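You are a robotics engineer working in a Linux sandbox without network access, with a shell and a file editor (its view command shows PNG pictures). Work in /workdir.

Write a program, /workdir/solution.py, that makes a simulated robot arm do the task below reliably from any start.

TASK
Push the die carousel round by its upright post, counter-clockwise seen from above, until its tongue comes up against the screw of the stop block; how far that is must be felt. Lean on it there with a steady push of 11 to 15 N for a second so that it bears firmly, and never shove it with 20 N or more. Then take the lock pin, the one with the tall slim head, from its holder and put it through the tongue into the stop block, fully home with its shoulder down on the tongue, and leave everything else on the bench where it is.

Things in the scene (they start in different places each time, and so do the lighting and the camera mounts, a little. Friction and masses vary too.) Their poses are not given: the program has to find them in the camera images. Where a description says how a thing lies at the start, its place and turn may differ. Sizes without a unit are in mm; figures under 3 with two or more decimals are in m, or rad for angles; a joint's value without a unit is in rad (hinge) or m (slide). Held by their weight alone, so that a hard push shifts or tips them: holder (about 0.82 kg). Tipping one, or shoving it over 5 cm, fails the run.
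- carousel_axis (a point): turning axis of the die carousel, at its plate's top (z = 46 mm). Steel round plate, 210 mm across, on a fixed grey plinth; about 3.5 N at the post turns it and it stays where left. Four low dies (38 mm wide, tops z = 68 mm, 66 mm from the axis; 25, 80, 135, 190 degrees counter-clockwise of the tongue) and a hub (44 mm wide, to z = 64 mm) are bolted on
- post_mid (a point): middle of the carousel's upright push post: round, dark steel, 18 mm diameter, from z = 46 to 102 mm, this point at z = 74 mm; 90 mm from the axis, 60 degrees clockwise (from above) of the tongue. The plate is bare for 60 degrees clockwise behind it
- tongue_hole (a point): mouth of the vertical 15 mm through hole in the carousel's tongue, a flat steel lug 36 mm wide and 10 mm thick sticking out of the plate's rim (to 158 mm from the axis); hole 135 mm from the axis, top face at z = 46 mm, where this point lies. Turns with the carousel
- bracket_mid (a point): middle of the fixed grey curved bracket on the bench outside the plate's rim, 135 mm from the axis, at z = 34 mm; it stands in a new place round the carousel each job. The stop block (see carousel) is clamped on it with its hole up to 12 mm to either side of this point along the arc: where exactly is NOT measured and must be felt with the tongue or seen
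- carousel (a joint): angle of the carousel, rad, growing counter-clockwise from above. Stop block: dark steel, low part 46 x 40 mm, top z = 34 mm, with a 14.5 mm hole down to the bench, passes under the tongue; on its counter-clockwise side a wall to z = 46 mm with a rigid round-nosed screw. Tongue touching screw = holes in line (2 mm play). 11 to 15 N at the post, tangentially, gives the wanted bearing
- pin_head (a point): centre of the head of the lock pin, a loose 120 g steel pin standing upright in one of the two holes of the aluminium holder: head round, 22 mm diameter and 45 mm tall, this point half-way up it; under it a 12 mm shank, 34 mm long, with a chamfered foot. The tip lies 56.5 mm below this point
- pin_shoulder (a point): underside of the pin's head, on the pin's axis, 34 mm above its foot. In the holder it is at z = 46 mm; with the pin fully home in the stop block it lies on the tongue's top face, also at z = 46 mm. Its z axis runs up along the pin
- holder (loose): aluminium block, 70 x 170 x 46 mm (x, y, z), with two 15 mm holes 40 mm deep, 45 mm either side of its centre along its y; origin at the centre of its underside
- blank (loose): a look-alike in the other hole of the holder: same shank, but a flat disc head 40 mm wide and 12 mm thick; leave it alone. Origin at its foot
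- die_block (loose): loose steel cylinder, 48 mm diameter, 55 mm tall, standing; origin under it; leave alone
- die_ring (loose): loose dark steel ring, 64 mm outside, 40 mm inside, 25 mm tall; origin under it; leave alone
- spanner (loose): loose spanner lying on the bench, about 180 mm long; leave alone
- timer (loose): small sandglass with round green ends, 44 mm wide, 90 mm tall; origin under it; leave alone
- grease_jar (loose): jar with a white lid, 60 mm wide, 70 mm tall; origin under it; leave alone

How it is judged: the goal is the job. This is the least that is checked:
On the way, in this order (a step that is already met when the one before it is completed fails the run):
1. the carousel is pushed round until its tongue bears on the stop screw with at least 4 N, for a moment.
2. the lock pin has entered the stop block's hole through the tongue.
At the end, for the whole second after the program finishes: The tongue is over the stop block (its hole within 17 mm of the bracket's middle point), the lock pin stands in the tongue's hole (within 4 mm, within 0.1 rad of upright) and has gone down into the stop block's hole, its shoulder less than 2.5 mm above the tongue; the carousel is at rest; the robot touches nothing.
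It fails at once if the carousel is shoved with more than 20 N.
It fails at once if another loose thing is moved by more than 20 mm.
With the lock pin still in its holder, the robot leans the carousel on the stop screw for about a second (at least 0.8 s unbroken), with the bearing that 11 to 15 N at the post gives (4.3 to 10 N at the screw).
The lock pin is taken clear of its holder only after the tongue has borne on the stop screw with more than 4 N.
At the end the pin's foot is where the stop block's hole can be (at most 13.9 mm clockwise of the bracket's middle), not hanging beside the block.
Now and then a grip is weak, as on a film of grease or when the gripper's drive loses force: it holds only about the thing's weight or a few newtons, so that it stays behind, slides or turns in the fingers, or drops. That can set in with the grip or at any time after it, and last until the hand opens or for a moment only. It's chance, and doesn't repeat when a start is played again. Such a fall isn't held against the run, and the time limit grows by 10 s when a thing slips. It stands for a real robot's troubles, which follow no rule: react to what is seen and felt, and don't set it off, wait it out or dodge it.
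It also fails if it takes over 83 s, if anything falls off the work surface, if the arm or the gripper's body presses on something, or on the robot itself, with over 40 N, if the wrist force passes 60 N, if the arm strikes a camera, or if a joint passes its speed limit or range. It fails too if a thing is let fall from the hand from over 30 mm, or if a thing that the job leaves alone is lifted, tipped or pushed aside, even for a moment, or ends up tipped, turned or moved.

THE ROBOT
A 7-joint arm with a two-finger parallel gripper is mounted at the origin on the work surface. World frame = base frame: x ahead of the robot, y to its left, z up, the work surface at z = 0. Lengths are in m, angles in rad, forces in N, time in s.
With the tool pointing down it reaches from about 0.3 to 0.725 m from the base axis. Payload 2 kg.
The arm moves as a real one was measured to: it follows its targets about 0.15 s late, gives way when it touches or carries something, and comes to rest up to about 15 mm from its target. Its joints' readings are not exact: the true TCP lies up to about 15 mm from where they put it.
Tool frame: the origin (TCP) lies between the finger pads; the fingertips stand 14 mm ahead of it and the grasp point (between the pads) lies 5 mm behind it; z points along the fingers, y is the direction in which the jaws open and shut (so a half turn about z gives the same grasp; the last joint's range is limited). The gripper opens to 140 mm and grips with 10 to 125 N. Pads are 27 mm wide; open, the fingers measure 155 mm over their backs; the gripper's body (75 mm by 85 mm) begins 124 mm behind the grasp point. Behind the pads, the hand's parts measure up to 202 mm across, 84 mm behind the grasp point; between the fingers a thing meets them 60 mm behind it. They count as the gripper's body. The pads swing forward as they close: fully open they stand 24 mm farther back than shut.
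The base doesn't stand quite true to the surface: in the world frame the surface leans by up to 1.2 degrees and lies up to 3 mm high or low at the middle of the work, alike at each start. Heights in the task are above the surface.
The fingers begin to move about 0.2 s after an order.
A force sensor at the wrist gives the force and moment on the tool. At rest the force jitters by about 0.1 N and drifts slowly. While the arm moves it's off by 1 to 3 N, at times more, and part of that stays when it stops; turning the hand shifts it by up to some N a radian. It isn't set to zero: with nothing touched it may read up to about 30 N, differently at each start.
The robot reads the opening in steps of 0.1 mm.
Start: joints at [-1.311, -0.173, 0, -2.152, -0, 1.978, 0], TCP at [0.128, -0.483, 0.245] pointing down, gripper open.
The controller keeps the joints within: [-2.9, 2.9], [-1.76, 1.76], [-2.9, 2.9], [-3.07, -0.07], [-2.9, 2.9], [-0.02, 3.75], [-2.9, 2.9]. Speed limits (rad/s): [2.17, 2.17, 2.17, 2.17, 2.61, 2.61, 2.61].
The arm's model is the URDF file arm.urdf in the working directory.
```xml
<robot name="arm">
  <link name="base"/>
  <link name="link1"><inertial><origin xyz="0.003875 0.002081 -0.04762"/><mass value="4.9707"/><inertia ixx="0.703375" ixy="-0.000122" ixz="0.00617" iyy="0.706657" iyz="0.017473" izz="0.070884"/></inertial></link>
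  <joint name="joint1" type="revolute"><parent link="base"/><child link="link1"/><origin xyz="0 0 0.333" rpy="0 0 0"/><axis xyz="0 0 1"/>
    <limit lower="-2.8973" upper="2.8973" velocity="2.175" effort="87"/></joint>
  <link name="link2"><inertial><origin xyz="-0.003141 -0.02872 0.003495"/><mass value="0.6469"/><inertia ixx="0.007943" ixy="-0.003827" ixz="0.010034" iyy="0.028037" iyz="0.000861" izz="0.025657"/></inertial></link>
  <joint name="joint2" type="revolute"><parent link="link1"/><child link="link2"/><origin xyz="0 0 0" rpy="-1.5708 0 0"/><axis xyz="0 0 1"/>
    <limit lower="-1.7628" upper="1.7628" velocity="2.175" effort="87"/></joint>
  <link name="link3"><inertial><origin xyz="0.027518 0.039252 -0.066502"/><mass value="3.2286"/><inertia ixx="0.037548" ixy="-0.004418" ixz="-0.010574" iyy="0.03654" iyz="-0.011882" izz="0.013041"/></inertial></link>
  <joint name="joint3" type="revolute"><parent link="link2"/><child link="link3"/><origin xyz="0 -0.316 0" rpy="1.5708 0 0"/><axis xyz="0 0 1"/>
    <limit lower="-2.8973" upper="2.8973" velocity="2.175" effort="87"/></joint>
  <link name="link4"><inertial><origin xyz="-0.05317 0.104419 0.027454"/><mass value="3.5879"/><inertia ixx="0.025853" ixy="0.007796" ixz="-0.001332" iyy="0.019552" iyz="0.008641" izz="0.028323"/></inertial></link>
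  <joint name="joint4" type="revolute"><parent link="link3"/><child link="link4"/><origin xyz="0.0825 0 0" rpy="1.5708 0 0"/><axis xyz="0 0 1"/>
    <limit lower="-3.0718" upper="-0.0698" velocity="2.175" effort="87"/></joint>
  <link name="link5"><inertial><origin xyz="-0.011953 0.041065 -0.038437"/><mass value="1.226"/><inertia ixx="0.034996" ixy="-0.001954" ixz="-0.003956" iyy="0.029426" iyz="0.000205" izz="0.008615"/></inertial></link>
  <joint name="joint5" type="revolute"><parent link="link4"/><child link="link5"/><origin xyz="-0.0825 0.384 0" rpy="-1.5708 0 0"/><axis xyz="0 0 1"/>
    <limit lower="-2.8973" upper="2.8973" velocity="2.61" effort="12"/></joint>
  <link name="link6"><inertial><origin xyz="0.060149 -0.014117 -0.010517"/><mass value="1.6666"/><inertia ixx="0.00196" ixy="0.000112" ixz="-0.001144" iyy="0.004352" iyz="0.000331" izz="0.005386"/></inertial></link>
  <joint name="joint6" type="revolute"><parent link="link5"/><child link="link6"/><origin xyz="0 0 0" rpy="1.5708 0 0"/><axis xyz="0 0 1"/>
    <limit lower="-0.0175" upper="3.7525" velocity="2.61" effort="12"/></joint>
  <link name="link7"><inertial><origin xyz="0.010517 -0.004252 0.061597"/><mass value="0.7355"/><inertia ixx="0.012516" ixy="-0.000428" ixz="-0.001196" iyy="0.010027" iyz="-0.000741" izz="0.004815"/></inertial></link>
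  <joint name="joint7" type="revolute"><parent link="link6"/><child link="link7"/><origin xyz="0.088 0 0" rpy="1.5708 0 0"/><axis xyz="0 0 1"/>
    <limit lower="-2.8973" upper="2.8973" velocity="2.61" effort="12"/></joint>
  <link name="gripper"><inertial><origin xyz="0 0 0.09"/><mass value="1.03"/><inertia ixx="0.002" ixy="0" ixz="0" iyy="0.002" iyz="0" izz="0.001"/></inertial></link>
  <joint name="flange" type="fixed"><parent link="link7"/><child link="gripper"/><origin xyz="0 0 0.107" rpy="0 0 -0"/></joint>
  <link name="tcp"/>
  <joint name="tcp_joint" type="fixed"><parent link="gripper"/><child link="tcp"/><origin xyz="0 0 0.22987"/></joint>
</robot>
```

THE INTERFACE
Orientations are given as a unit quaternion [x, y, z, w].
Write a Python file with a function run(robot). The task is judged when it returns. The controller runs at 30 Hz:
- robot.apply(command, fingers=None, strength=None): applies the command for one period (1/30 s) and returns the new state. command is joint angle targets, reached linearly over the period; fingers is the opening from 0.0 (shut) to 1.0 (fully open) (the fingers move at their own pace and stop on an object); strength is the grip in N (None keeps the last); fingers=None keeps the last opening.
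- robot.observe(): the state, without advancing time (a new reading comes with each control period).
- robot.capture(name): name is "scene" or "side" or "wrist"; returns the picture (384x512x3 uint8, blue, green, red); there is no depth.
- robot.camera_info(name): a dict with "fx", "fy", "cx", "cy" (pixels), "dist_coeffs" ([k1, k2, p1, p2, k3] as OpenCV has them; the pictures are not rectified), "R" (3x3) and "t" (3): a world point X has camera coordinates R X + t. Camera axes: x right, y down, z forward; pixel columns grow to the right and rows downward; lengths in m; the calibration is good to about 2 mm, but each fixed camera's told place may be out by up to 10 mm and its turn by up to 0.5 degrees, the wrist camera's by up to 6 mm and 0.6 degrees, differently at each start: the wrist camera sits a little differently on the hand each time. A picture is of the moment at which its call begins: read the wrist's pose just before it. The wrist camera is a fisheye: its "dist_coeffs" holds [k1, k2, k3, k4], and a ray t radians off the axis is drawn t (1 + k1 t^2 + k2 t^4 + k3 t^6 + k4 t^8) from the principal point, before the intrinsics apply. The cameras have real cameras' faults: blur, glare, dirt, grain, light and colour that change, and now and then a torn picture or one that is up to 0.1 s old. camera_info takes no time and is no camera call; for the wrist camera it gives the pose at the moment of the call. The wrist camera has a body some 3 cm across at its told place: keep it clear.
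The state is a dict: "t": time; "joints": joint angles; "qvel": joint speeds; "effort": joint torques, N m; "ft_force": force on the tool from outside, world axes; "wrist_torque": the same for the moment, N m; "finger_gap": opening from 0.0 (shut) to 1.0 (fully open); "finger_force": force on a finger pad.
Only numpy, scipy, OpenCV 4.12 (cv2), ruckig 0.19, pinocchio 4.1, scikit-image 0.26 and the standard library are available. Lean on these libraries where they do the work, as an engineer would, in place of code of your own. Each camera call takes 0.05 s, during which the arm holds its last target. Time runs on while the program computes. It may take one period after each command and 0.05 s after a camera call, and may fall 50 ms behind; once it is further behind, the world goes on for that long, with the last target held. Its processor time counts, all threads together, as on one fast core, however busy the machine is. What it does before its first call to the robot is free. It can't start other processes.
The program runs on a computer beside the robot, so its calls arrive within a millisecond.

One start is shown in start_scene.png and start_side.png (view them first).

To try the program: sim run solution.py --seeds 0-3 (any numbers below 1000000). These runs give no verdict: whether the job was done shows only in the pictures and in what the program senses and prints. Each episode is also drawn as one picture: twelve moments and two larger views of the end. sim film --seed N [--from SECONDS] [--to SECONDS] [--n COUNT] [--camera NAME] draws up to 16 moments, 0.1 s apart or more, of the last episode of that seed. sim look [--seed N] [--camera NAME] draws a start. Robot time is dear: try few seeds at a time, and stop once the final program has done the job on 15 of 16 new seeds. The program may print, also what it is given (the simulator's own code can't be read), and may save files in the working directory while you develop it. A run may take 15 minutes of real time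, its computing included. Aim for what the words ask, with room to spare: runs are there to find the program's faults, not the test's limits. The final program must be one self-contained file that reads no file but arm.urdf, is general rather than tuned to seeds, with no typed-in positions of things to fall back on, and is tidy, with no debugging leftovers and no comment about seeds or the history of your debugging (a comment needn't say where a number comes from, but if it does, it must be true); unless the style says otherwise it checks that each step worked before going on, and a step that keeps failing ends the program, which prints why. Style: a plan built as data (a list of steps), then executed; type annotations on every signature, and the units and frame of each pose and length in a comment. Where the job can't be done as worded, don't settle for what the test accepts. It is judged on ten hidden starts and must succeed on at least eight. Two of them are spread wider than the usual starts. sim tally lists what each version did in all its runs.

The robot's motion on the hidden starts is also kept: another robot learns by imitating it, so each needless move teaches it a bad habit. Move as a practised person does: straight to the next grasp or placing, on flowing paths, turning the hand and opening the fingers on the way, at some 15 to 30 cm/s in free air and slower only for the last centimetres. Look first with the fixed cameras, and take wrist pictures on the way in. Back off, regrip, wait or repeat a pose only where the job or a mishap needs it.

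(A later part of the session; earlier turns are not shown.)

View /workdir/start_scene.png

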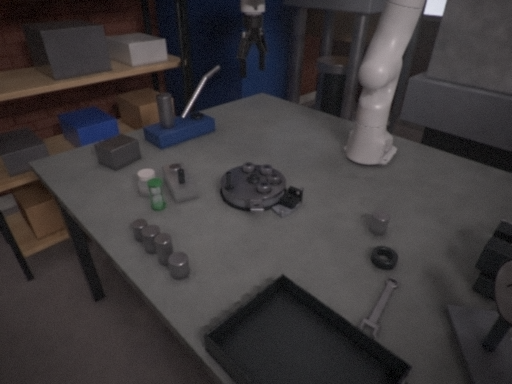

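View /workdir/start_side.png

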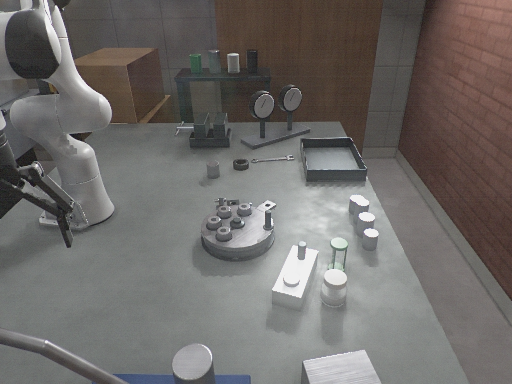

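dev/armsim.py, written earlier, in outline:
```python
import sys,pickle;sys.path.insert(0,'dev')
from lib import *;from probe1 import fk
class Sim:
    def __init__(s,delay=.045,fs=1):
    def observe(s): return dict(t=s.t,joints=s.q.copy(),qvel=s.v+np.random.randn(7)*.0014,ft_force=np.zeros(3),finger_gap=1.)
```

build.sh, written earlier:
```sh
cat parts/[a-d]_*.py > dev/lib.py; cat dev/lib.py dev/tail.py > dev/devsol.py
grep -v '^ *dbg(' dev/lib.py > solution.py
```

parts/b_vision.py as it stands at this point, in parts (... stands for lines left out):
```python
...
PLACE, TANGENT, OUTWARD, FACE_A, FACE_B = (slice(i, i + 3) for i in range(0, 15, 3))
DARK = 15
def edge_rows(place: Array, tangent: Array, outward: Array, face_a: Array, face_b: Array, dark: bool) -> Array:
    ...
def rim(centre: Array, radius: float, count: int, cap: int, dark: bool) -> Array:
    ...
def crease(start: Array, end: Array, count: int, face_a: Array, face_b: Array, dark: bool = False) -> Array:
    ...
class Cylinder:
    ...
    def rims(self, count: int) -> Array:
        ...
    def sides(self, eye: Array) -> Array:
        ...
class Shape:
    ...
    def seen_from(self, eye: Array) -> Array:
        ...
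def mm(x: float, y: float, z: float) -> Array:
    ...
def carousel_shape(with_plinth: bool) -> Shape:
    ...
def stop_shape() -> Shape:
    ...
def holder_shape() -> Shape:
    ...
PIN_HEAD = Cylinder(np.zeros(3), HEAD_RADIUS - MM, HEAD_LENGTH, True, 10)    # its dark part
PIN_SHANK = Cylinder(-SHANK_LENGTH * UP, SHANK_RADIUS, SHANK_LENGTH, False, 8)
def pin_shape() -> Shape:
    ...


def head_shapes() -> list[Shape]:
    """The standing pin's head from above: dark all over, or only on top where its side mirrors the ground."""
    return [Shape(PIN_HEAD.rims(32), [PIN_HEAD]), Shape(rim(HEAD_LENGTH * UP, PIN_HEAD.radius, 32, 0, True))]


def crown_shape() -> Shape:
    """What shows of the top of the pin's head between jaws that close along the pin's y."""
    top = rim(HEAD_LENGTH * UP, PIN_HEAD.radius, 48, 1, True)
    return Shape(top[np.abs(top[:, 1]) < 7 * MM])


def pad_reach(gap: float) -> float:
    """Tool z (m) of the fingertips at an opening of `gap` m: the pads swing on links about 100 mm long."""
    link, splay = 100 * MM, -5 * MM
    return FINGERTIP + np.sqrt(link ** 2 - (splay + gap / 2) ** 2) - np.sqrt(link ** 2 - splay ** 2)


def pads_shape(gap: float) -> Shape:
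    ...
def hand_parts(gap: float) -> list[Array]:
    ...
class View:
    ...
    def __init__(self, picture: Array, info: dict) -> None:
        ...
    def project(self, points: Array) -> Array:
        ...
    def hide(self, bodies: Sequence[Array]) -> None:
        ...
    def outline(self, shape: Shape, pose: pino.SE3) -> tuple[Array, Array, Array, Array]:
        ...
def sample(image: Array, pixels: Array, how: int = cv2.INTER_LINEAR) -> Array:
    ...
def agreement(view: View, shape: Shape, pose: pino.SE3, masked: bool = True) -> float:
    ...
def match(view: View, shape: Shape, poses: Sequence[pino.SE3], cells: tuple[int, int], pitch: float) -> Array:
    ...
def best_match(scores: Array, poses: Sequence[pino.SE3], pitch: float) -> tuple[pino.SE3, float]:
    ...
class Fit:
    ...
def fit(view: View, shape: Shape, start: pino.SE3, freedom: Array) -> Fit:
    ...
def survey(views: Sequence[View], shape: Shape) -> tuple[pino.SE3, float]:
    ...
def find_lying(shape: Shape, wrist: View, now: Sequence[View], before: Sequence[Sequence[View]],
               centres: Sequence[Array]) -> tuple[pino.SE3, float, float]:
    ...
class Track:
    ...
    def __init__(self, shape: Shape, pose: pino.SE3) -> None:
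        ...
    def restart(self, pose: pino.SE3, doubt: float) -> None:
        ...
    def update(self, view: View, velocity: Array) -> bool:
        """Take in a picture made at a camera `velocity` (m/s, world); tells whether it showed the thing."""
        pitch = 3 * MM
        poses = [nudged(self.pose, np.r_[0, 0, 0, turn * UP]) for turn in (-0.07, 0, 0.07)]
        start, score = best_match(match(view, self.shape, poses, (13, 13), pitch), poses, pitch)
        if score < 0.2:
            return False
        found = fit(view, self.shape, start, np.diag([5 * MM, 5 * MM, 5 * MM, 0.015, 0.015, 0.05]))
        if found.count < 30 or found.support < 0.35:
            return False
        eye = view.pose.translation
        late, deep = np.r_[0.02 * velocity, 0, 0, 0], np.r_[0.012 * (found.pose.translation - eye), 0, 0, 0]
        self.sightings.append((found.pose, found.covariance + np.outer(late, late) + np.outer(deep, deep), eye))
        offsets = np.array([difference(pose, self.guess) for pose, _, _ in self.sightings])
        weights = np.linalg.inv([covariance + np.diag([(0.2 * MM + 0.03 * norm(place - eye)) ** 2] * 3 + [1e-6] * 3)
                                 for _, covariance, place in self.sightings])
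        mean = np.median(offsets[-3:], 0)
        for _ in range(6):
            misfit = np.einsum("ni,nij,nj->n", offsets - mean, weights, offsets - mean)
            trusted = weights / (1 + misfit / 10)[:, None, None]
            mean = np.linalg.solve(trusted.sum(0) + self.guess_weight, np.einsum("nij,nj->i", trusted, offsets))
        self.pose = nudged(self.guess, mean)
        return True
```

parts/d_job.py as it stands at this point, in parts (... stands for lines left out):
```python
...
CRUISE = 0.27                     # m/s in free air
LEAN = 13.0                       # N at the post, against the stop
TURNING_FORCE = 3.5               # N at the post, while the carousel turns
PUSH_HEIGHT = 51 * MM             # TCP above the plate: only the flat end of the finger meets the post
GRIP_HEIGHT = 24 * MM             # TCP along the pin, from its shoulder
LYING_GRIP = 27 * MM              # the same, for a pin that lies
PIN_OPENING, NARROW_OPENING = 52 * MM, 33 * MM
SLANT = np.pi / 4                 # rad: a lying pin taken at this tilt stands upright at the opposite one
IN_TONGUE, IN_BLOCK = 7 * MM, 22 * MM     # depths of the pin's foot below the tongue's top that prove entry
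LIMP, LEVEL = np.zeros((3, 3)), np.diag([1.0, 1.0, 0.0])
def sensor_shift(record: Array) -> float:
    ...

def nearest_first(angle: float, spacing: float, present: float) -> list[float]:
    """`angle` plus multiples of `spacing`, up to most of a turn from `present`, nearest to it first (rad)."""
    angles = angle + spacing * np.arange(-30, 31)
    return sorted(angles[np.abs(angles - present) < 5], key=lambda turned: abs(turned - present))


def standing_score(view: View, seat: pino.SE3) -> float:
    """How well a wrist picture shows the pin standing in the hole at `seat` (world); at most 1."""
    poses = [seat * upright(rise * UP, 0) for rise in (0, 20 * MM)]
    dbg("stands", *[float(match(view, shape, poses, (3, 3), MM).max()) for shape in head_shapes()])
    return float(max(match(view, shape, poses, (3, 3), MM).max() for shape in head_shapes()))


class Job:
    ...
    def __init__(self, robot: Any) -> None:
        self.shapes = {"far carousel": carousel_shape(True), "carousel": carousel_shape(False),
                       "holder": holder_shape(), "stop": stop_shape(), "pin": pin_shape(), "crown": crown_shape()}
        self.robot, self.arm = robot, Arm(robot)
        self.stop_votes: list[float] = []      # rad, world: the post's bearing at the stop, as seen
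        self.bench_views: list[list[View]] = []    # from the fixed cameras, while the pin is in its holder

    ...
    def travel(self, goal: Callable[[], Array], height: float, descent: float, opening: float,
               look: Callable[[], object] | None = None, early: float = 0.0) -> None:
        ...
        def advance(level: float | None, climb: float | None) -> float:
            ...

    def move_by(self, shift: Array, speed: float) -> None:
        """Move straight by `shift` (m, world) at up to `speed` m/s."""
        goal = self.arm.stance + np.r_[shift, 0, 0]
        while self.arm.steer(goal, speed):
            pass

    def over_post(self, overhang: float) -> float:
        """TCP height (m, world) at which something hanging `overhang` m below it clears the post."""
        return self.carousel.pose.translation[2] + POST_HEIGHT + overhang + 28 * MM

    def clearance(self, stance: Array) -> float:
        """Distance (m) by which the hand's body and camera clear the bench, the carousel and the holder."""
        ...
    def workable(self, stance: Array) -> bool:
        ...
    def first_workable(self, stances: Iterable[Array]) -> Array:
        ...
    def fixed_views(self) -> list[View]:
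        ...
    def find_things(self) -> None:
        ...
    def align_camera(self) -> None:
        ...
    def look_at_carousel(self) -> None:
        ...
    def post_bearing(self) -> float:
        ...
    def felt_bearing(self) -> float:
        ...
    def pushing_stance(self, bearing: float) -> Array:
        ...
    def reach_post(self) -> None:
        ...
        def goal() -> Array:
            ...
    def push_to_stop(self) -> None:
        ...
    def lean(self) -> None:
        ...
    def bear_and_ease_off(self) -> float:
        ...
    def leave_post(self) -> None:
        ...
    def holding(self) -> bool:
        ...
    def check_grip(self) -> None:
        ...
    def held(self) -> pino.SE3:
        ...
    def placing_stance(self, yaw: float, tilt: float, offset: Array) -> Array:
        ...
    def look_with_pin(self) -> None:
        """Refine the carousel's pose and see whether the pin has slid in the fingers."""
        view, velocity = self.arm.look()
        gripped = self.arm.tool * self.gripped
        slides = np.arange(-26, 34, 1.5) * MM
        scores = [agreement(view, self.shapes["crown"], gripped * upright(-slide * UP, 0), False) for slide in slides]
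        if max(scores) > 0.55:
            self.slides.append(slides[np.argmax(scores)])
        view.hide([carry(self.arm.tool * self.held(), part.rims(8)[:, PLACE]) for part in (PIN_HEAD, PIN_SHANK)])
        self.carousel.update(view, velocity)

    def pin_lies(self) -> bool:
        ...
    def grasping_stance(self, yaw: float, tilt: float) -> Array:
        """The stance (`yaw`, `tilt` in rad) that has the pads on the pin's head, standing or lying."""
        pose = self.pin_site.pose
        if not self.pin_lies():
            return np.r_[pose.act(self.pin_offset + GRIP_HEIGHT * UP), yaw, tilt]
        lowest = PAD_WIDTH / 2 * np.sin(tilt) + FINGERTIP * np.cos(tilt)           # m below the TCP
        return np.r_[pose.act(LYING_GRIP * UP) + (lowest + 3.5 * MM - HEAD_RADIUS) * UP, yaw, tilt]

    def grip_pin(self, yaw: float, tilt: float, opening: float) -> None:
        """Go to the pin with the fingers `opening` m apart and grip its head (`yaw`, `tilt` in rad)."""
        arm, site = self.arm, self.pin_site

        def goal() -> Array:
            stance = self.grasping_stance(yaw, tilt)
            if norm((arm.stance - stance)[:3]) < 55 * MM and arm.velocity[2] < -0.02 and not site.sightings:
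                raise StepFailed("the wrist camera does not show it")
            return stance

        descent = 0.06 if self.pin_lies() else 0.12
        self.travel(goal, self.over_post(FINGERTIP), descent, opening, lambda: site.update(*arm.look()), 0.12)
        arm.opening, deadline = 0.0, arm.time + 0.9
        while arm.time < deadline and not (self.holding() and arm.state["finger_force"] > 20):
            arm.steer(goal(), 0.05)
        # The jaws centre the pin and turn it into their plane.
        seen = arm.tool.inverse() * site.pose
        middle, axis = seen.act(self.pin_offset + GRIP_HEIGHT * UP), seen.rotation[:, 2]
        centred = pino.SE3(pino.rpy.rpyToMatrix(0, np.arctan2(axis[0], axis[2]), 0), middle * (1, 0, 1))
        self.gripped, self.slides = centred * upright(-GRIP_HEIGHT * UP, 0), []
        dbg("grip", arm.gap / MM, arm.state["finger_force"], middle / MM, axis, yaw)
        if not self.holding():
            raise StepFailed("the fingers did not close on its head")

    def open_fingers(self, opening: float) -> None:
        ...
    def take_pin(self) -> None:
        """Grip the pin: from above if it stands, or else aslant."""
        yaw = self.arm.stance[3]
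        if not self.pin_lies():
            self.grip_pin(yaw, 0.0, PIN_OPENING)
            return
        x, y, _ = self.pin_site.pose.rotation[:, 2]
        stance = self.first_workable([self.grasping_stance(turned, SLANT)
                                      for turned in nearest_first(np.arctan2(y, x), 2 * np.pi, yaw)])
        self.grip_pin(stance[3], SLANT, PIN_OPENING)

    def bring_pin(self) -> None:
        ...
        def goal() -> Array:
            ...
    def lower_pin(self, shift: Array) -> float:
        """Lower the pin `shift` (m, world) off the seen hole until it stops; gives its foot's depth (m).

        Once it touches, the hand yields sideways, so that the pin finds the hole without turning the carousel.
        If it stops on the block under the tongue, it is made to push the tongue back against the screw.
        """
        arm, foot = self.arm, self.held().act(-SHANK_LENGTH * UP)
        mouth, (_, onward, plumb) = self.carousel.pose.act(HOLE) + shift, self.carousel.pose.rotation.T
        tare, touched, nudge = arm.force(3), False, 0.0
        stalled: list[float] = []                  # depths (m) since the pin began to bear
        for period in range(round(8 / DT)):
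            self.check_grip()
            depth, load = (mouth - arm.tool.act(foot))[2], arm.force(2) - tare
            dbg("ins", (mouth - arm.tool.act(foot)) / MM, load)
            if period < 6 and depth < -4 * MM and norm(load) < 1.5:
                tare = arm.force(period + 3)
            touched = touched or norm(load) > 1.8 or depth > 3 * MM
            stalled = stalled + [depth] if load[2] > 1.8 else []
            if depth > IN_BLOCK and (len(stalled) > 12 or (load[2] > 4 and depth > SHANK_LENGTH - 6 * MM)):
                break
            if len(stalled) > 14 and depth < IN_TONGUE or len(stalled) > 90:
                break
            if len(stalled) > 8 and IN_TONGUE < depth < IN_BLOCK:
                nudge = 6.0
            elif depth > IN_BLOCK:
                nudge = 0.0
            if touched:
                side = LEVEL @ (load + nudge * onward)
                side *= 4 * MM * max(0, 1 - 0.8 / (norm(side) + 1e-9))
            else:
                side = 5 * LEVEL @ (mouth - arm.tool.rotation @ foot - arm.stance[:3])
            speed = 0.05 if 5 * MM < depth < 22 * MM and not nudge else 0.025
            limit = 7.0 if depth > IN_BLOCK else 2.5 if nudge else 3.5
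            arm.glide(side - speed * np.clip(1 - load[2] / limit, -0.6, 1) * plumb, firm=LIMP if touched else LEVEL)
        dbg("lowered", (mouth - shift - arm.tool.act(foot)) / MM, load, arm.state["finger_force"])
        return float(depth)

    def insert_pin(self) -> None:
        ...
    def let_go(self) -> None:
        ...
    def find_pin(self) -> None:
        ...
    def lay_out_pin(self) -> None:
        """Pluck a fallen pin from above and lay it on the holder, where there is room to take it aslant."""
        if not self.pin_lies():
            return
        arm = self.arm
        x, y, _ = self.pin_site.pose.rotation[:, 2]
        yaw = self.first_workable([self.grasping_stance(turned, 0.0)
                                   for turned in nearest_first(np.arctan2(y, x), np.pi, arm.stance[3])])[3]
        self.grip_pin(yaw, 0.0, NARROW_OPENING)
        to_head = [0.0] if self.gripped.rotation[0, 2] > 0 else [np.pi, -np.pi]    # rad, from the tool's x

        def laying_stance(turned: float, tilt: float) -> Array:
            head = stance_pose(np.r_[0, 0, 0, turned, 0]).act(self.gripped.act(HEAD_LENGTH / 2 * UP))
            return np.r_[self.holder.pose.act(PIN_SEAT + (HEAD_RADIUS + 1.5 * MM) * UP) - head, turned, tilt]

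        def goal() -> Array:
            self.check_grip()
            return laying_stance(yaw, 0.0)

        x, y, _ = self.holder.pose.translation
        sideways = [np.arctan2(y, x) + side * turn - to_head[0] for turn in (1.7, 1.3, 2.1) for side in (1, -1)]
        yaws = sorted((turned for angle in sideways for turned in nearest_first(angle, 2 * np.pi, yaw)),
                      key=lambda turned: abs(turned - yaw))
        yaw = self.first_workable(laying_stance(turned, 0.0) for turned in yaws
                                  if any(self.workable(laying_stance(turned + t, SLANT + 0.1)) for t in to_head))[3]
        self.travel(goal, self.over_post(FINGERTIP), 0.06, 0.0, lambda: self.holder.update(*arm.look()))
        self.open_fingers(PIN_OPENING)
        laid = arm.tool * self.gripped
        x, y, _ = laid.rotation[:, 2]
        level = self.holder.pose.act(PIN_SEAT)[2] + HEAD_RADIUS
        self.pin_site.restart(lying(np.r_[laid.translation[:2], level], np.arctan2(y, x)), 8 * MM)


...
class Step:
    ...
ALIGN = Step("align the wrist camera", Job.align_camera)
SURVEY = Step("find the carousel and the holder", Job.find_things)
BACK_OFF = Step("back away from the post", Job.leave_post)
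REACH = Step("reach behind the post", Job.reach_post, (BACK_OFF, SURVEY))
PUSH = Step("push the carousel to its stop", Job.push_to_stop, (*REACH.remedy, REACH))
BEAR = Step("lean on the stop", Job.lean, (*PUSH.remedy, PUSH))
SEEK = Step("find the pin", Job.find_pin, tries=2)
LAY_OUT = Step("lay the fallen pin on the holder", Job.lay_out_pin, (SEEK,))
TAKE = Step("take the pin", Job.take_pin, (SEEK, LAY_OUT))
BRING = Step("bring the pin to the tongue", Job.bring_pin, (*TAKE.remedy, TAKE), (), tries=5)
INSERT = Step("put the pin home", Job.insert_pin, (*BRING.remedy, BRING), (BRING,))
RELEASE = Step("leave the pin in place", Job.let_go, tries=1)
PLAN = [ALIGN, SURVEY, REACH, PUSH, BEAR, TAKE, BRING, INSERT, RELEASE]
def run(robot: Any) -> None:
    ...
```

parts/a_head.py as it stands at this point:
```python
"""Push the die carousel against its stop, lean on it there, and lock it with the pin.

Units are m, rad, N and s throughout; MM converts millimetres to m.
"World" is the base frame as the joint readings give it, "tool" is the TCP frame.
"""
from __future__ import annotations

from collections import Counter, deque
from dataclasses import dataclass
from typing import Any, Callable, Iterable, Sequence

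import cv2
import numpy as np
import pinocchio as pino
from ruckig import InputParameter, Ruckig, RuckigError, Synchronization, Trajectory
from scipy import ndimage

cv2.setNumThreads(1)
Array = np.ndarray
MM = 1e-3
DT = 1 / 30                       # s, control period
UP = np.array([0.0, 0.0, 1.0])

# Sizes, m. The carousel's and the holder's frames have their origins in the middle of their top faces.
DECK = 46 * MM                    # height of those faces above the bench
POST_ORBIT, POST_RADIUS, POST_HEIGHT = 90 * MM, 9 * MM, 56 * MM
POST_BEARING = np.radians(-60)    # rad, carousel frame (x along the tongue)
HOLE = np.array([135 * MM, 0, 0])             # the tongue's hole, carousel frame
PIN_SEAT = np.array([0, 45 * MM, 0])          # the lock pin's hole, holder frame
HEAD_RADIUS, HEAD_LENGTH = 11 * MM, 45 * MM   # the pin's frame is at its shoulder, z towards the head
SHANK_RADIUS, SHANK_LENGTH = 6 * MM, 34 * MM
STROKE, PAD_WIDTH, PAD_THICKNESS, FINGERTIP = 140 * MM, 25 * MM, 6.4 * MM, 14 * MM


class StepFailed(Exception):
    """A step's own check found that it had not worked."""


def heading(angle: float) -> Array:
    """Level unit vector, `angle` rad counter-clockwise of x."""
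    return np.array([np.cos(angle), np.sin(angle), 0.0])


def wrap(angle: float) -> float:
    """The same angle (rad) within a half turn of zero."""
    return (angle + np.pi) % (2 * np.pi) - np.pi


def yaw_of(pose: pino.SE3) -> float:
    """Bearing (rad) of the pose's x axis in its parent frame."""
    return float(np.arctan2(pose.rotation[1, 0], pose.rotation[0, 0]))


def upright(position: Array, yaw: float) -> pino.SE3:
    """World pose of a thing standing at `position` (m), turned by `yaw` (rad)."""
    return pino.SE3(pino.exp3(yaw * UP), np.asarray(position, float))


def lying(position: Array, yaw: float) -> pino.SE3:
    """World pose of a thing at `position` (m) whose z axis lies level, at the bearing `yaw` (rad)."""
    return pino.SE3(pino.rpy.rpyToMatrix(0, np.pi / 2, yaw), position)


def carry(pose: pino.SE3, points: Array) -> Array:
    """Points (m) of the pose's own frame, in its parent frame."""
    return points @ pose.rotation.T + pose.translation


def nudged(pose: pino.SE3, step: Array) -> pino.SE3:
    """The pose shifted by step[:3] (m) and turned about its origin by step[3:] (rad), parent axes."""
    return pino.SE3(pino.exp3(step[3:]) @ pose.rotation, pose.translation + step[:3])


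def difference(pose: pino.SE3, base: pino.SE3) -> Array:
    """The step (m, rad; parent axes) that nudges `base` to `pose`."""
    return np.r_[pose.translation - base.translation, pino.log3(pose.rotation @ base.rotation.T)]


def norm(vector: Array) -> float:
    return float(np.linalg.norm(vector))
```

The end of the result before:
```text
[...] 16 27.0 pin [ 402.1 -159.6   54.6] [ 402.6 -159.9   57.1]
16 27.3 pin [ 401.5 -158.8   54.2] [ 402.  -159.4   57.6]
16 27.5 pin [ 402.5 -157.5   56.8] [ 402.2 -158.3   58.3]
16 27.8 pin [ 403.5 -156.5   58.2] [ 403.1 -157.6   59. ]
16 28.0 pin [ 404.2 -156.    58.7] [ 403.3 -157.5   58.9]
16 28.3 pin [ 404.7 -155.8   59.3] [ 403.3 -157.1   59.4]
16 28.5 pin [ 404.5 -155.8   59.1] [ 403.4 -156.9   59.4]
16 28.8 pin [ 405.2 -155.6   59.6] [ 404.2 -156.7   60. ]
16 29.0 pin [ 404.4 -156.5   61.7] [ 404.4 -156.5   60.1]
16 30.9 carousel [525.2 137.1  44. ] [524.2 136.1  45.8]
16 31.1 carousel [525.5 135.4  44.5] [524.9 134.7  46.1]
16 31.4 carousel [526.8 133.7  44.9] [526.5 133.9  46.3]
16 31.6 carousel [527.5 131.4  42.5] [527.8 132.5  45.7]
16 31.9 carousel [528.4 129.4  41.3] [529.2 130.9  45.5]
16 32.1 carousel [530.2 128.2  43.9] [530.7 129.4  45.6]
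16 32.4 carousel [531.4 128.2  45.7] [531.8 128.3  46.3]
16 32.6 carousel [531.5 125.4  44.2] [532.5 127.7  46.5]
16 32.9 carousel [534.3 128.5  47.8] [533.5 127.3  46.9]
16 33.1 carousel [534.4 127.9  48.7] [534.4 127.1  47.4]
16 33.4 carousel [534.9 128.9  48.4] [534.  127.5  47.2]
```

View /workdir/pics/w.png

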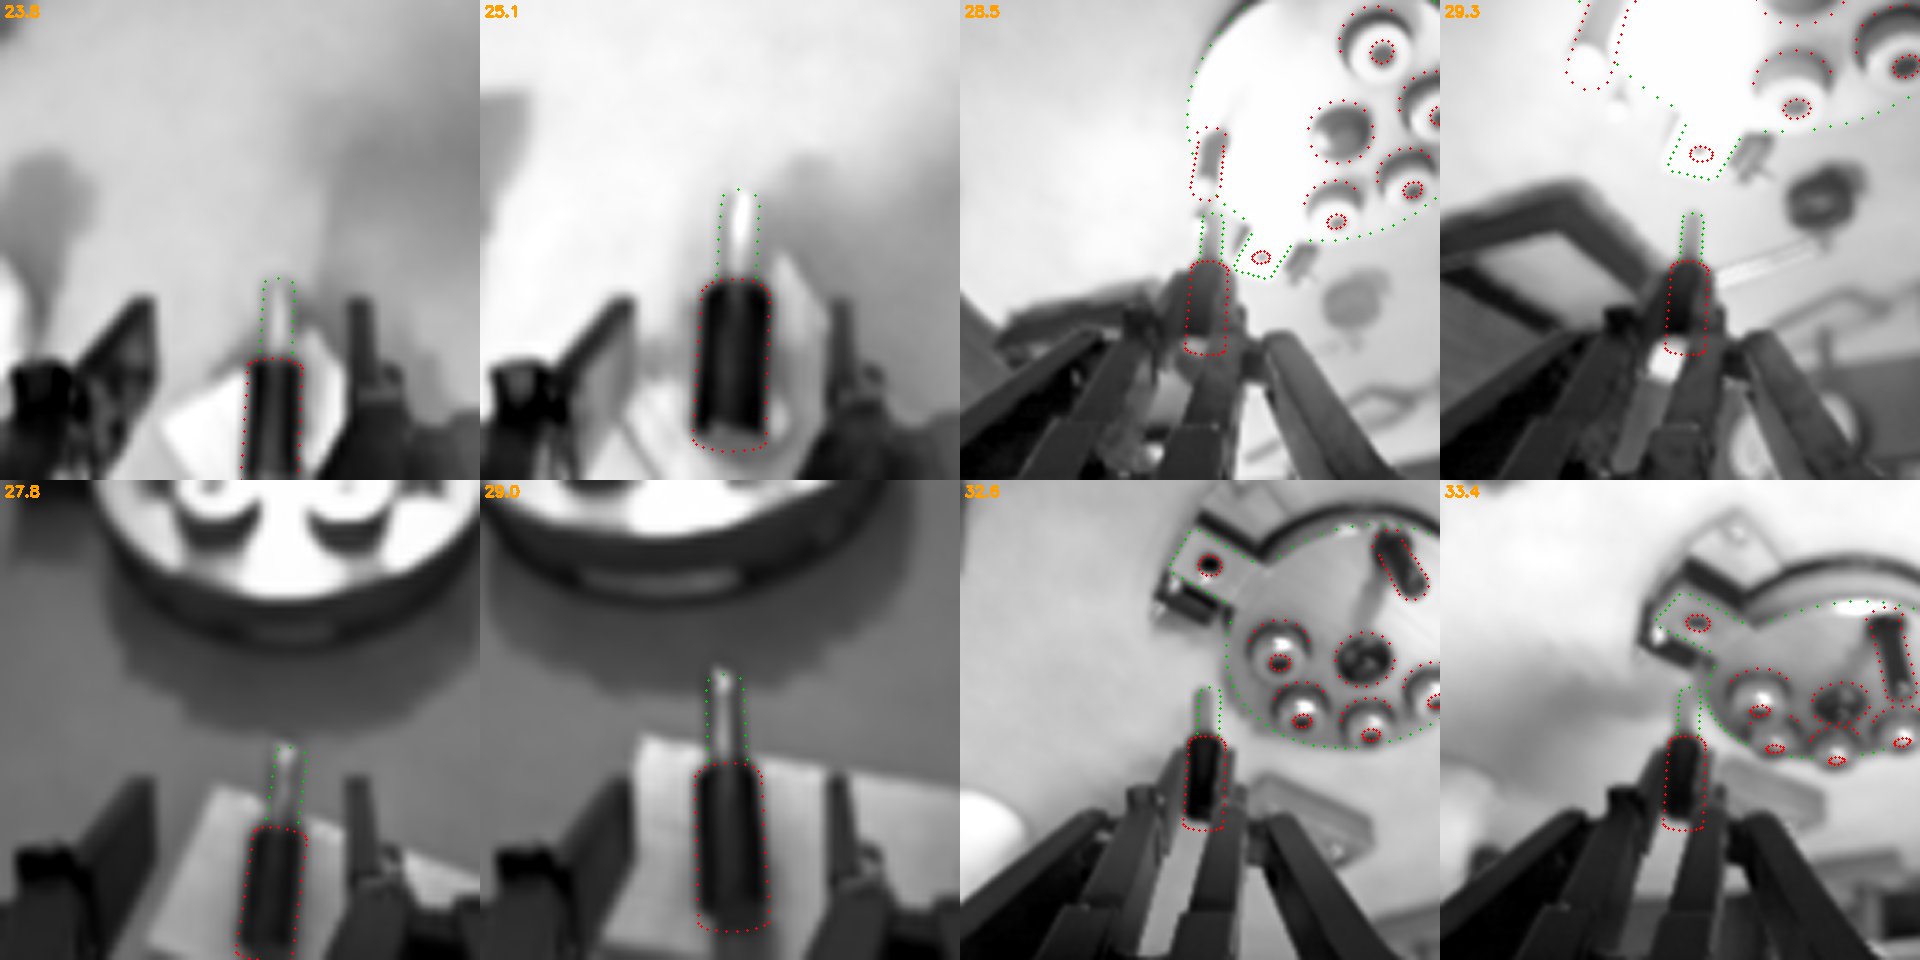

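```bash
cd /workdir; python3 - <<'E'
def between(s,a,b,new): i=s.index(a);j=s.index(b,i) if b else len(s);return s[:i]+new+s[j:]
def rep(s,a,b): assert a in s,a; return s.replace(a,b)
p='parts/b_vision.py';s=open(p).read()
s=between(s,"def crown_shape","def pad_reach",'''def head_end_shape(cap: int) -> Shape:
    """What shows of the top (`cap` 1) or the shoulder (-1) of the pin's head between jaws along its y."""
    end = rim(max(cap, 0) * HEAD_LENGTH * UP, PIN_HEAD.radius, 48, cap, True)
    return Shape(end[np.abs(end[:, 1]) < 7 * MM])


''')
s=between(s,"        weights = np.linalg.inv([cov","        mean = np.median",'''        _, covariances, places = zip(*self.sightings)
        stray = 0.2 * MM * np.arange(len(places), 0, -1) + 0.03 * np.linalg.norm(places - eye, axis=1)    # m
        weights = np.linalg.inv([c + np.diag([s * s] * 3 + [1e-6] * 3) for c, s in zip(covariances, stray)])
''')
s=rep(s,"eye = view.pose.translation\n","eye = view.pose.translation.copy()\n")
open(p,'w').write(s)
p='parts/d_job.py';s=open(p).read()
s=rep(s,'"pin": pin_shape(), "crown": crown_shape()}','"pin": pin_shape(),\n                       "top": head_end_shape(1), "shoulder": head_end_shape(-1)}')
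s=rep(s,'''        scores = [agreement(view, self.shapes["crown"], gripped''','''        end = self.shapes["shoulder" if self.pin_lies() else "top"]
        scores = [agreement(view, end, gripped''')
s=rep(s,"(lowest + 3.5 * MM - HEAD_RADIUS)","(lowest + 9 * MM - HEAD_RADIUS)")
s=rep(s,'''        lowest = PAD_WIDTH / 2 * np.sin(tilt) + FINGERTIP * np.cos(tilt)           # m below the TCP
''','').replace("(lowest + 9","(finger_drop(tilt) + 9")
s=rep(s,"that has the pads on the pin's head, standing or lying.","with the pads by a standing pin's head, or over a lying one's.")
s=rep(s,"def standing_score",'''def finger_drop(tilt: float) -> float:
    """How far (m) the lowest corner of the fingers is below the TCP at a tilt (rad)."""
    return PAD_WIDTH / 2 * np.sin(tilt) + FINGERTIP * np.cos(tilt)


def standing_score''')
s=between(s,"        descent = 0.06 if","        middle, axis = seen",'''        descent = 0.07 if self.pin_lies() else 0.12
        self.travel(goal, self.over_post(FINGERTIP), descent, opening, lambda: site.update(*arm.look()), 0.12)
        stance = goal()
        if self.pin_lies():
            # The picture fixes the line of sight to the pin; the surface felt under it, how far along that it is.
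            level = self.feel_surface() - finger_drop(tilt) + HEAD_RADIUS + FINGERTIP - pad_reach(opening)
            sight = site.pose.translation - site.sightings[-1][2]
            site.pose = nudged(site.pose, np.r_[sight * (level - site.pose.translation[2]) / sight[2], 0, 0, 0])
            site.pose = lying(site.pose.translation, lying_bearing(site.pose))
            stance = np.r_[arm.tool.translation + 2 * MM * UP, yaw, tilt]
        arm.opening, deadline = 0.0, arm.time + 0.9
        while arm.time < deadline and not (self.holding() and arm.state["finger_force"] > 20):
            arm.steer(stance, 0.05)
        # The jaws centre the pin and turn it into their plane.
        seen = arm.tool.inverse() * site.pose
''')
s=rep(s,"    def over_post",'''    def feel_surface(self) -> float:
        """Lower the hand until the fingers touch; gives the TCP's height there (m, world)."""
        arm, tare = self.arm, self.arm.force(3)
        for _ in range(round(1.6 / DT)):
            arm.glide(-0.018 * UP, firm=LEVEL)
            if (arm.force(2) - tare)[2] > 3:
                return float(arm.tool.translation[2])
        raise StepFailed("there is nothing under the fingers")

    def over_post''')
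s=rep(s,'''        x, y, _ = self.pin_site.pose.rotation[:, 2]
''','').replace("nearest_first(np.arctan2(y, x), 2","nearest_first(lying_bearing(self.pin_site.pose), 2").replace('''        yaw = self.first_workable([self.grasping_stance(turned, 0.0)
                                   for turned in nearest_first(np.arctan2(y, x), np.pi, arm.stance[3])])[3]
''','''        yaws = nearest_first(lying_bearing(self.pin_site.pose), np.pi, arm.stance[3])
        yaw = self.first_workable(self.grasping_stance(turned, 0.0) for turned in yaws)[3]
''')
s=rep(s,"        x, y, _ = laid.rotation[:, 2]\n","").replace("level], np.arctan2(y, x)), 8","level], lying_bearing(laid)), 8")
s=between(s,"        tare, touched, nudge =","        dbg(\"lowered\"",'''        tare, touched = arm.force(3), False
        stalled, stall_depth = 0.0, 0.0            # s for which the pin has borne on something; m where it began to
        for period in range(round(8 / DT)):
            self.check_grip()
            depth, load = (mouth - arm.tool.act(foot))[2], arm.force(2) - tare
            dbg("ins", (mouth - arm.tool.act(foot)) / MM, load)
            if period < 6 and depth < -4 * MM and norm(load) < 1.5:
                tare = arm.force(period + 3)
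            touched = touched or norm(load) > 1.8 or depth > 3 * MM
            if load[2] > 1.8 or (stalled and depth < stall_depth + 2 * MM):
                stalled += DT
            else:
                stalled, stall_depth = 0.0, depth
            on_block = IN_TONGUE < depth < IN_BLOCK
            if stalled > (3.0 if on_block else 0.6) or (load[2] > 4 and depth > SHANK_LENGTH - 6 * MM):
                break
            if touched:
                side = LEVEL @ (load + (8 * onward if on_block and stalled > 0.3 else 0))
                side *= 3 * MM * max(0, 1 - 0.8 / (norm(side) + 1e-9))
            else:
                side = 5 * LEVEL @ (mouth - arm.tool.rotation @ foot - arm.stance[:3])
            speed = 0.045 if 5 * MM < depth < 22 * MM and not stalled else 0.025
            speed *= np.clip(1 - load[2] / (7.0 if depth > IN_BLOCK else 3.5), 0, 1)
            arm.glide(side - speed * plumb, firm=LIMP if touched else LEVEL)
''')
open(p,'w').write(s)
p='parts/a_head.py';s=open(p).read()
s=s.replace("def carry(",'''def lying_bearing(pose: pino.SE3) -> float:
    """Bearing (rad) of the pose's z axis in its parent frame."""
    return float(np.arctan2(pose.rotation[1, 2], pose.rotation[0, 2]))


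def carry(''')
open(p,'w').write(s)
E
sh dev/build.sh; cat > dev/feas.py <<'E'
import sys;sys.path.insert(0,'dev')
from armsim import *
def at(st):
    a=Arm(Sim())
    for b in np.linspace(a.stance,st,40): a.joints=a.solve(b,a.joints)
    a.stance=np.array(st);return a
T=np.arange(-2.8,2.81,.2);print('      ',' '.join('%4.1f'%t for t in T))
for flip in(0,1):
  for r in(.42,.5,.6,.68,.73,.76):
    p=r*heading(-.5)[:2];o=[]
    for t in T:
        a=at([*p,.07,-.5+t-flip*np.pi*np.sign(t),0]);o.append('%4s'%(''.join('x.'[1-a.can_go(np.r_[p,z,-.5+t,SLANT])] for z in(.07,.185))))
    print(flip,'%.2f'%r,' '.join(o))
E
OMP_NUM_THREADS=1 python3 dev/feas.py
```

```text
       -2.8 -2.6 -2.4 -2.2 -2.0 -1.8 -1.6 -1.4 -1.2 -1.0 -0.8 -0.6 -0.4 -0.2  0.0  0.2  0.4  0.6  0.8  1.0  1.2  1.4  1.6  1.8  2.0  2.2  2.4  2.6  2.8
0 0.42   ..   ..   xx   xx   xx   xx   xx   xx   xx   xx   xx   xx   xx   xx   xx   xx   xx   xx   xx   xx   xx   xx   xx   xx   xx   xx   xx   ..   ..
0 0.50   ..   xx   xx   xx   xx   xx   xx   xx   xx   xx   xx   xx   xx   xx   xx   xx   xx   xx   xx   xx   xx   xx   xx   xx   xx   xx   xx   xx   xx
0 0.60   ..   xx   xx   xx   xx   xx   xx   xx   xx   xx   ..   ..   ..   ..   ..   ..   ..   ..   ..   xx   xx   xx   xx   xx   xx   xx   xx   xx   xx
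0 0.68   ..   xx   xx   xx   xx   xx   xx   xx   ..   ..   ..   ..   ..   ..   ..   ..   ..   ..   ..   ..   ..   xx   xx   xx   xx   xx   xx   xx   xx
0 0.73   ..   xx   xx   xx   xx   xx   xx   ..   ..   ..   ..   ..   ..   ..   ..   ..   ..   ..   ..   ..   ..   ..   xx   xx   xx   xx   xx   xx   xx
0 0.76   ..   xx   xx   xx   xx   xx   ..   ..   ..   ..   ..   ..   ..   ..   ..   ..   ..   ..   ..   ..   ..   ..   ..   xx   xx   xx   xx   xx   xx
1 0.42   ..   ..   xx   xx   xx   xx   xx   xx   xx   xx   xx   xx   xx   .x   ..   .x   xx   xx   xx   xx   xx   xx   xx   xx   xx   xx   xx   ..   ..
1 0.50   .x   .x   xx   xx   xx   xx   xx   xx   xx   xx   xx   xx   xx   xx   ..   xx   xx   xx   xx   xx   xx   xx   xx   xx   xx   xx   xx   .x   .x
1 0.60   .x   .x   xx   xx   xx   xx   xx   xx   ..   ..   ..   ..   ..   ..   ..   ..   ..   ..   ..   ..   ..   xx   xx   xx   xx   xx   xx   .x   .x
1 0.68   .x   .x   xx   ..   ..   ..   ..   ..   ..   ..   ..   ..   ..   ..   ..   ..   ..   ..   ..   ..   ..   ..   ..   ..   ..   ..   x.   .x   .x
1 0.73   ..   ..   ..   ..   ..   ..   ..   ..   ..   ..   ..   ..   ..   ..   ..   ..   ..   ..   ..   ..   ..   ..   ..   ..   ..   ..   ..   ..   ..
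1 0.76   ..   ..   ..   ..   ..   ..   ..   ..   ..   ..   ..   ..   ..   ..   ..   ..   ..   ..   ..   ..   ..   ..   ..   ..   ..   ..   ..   ..   ..
```

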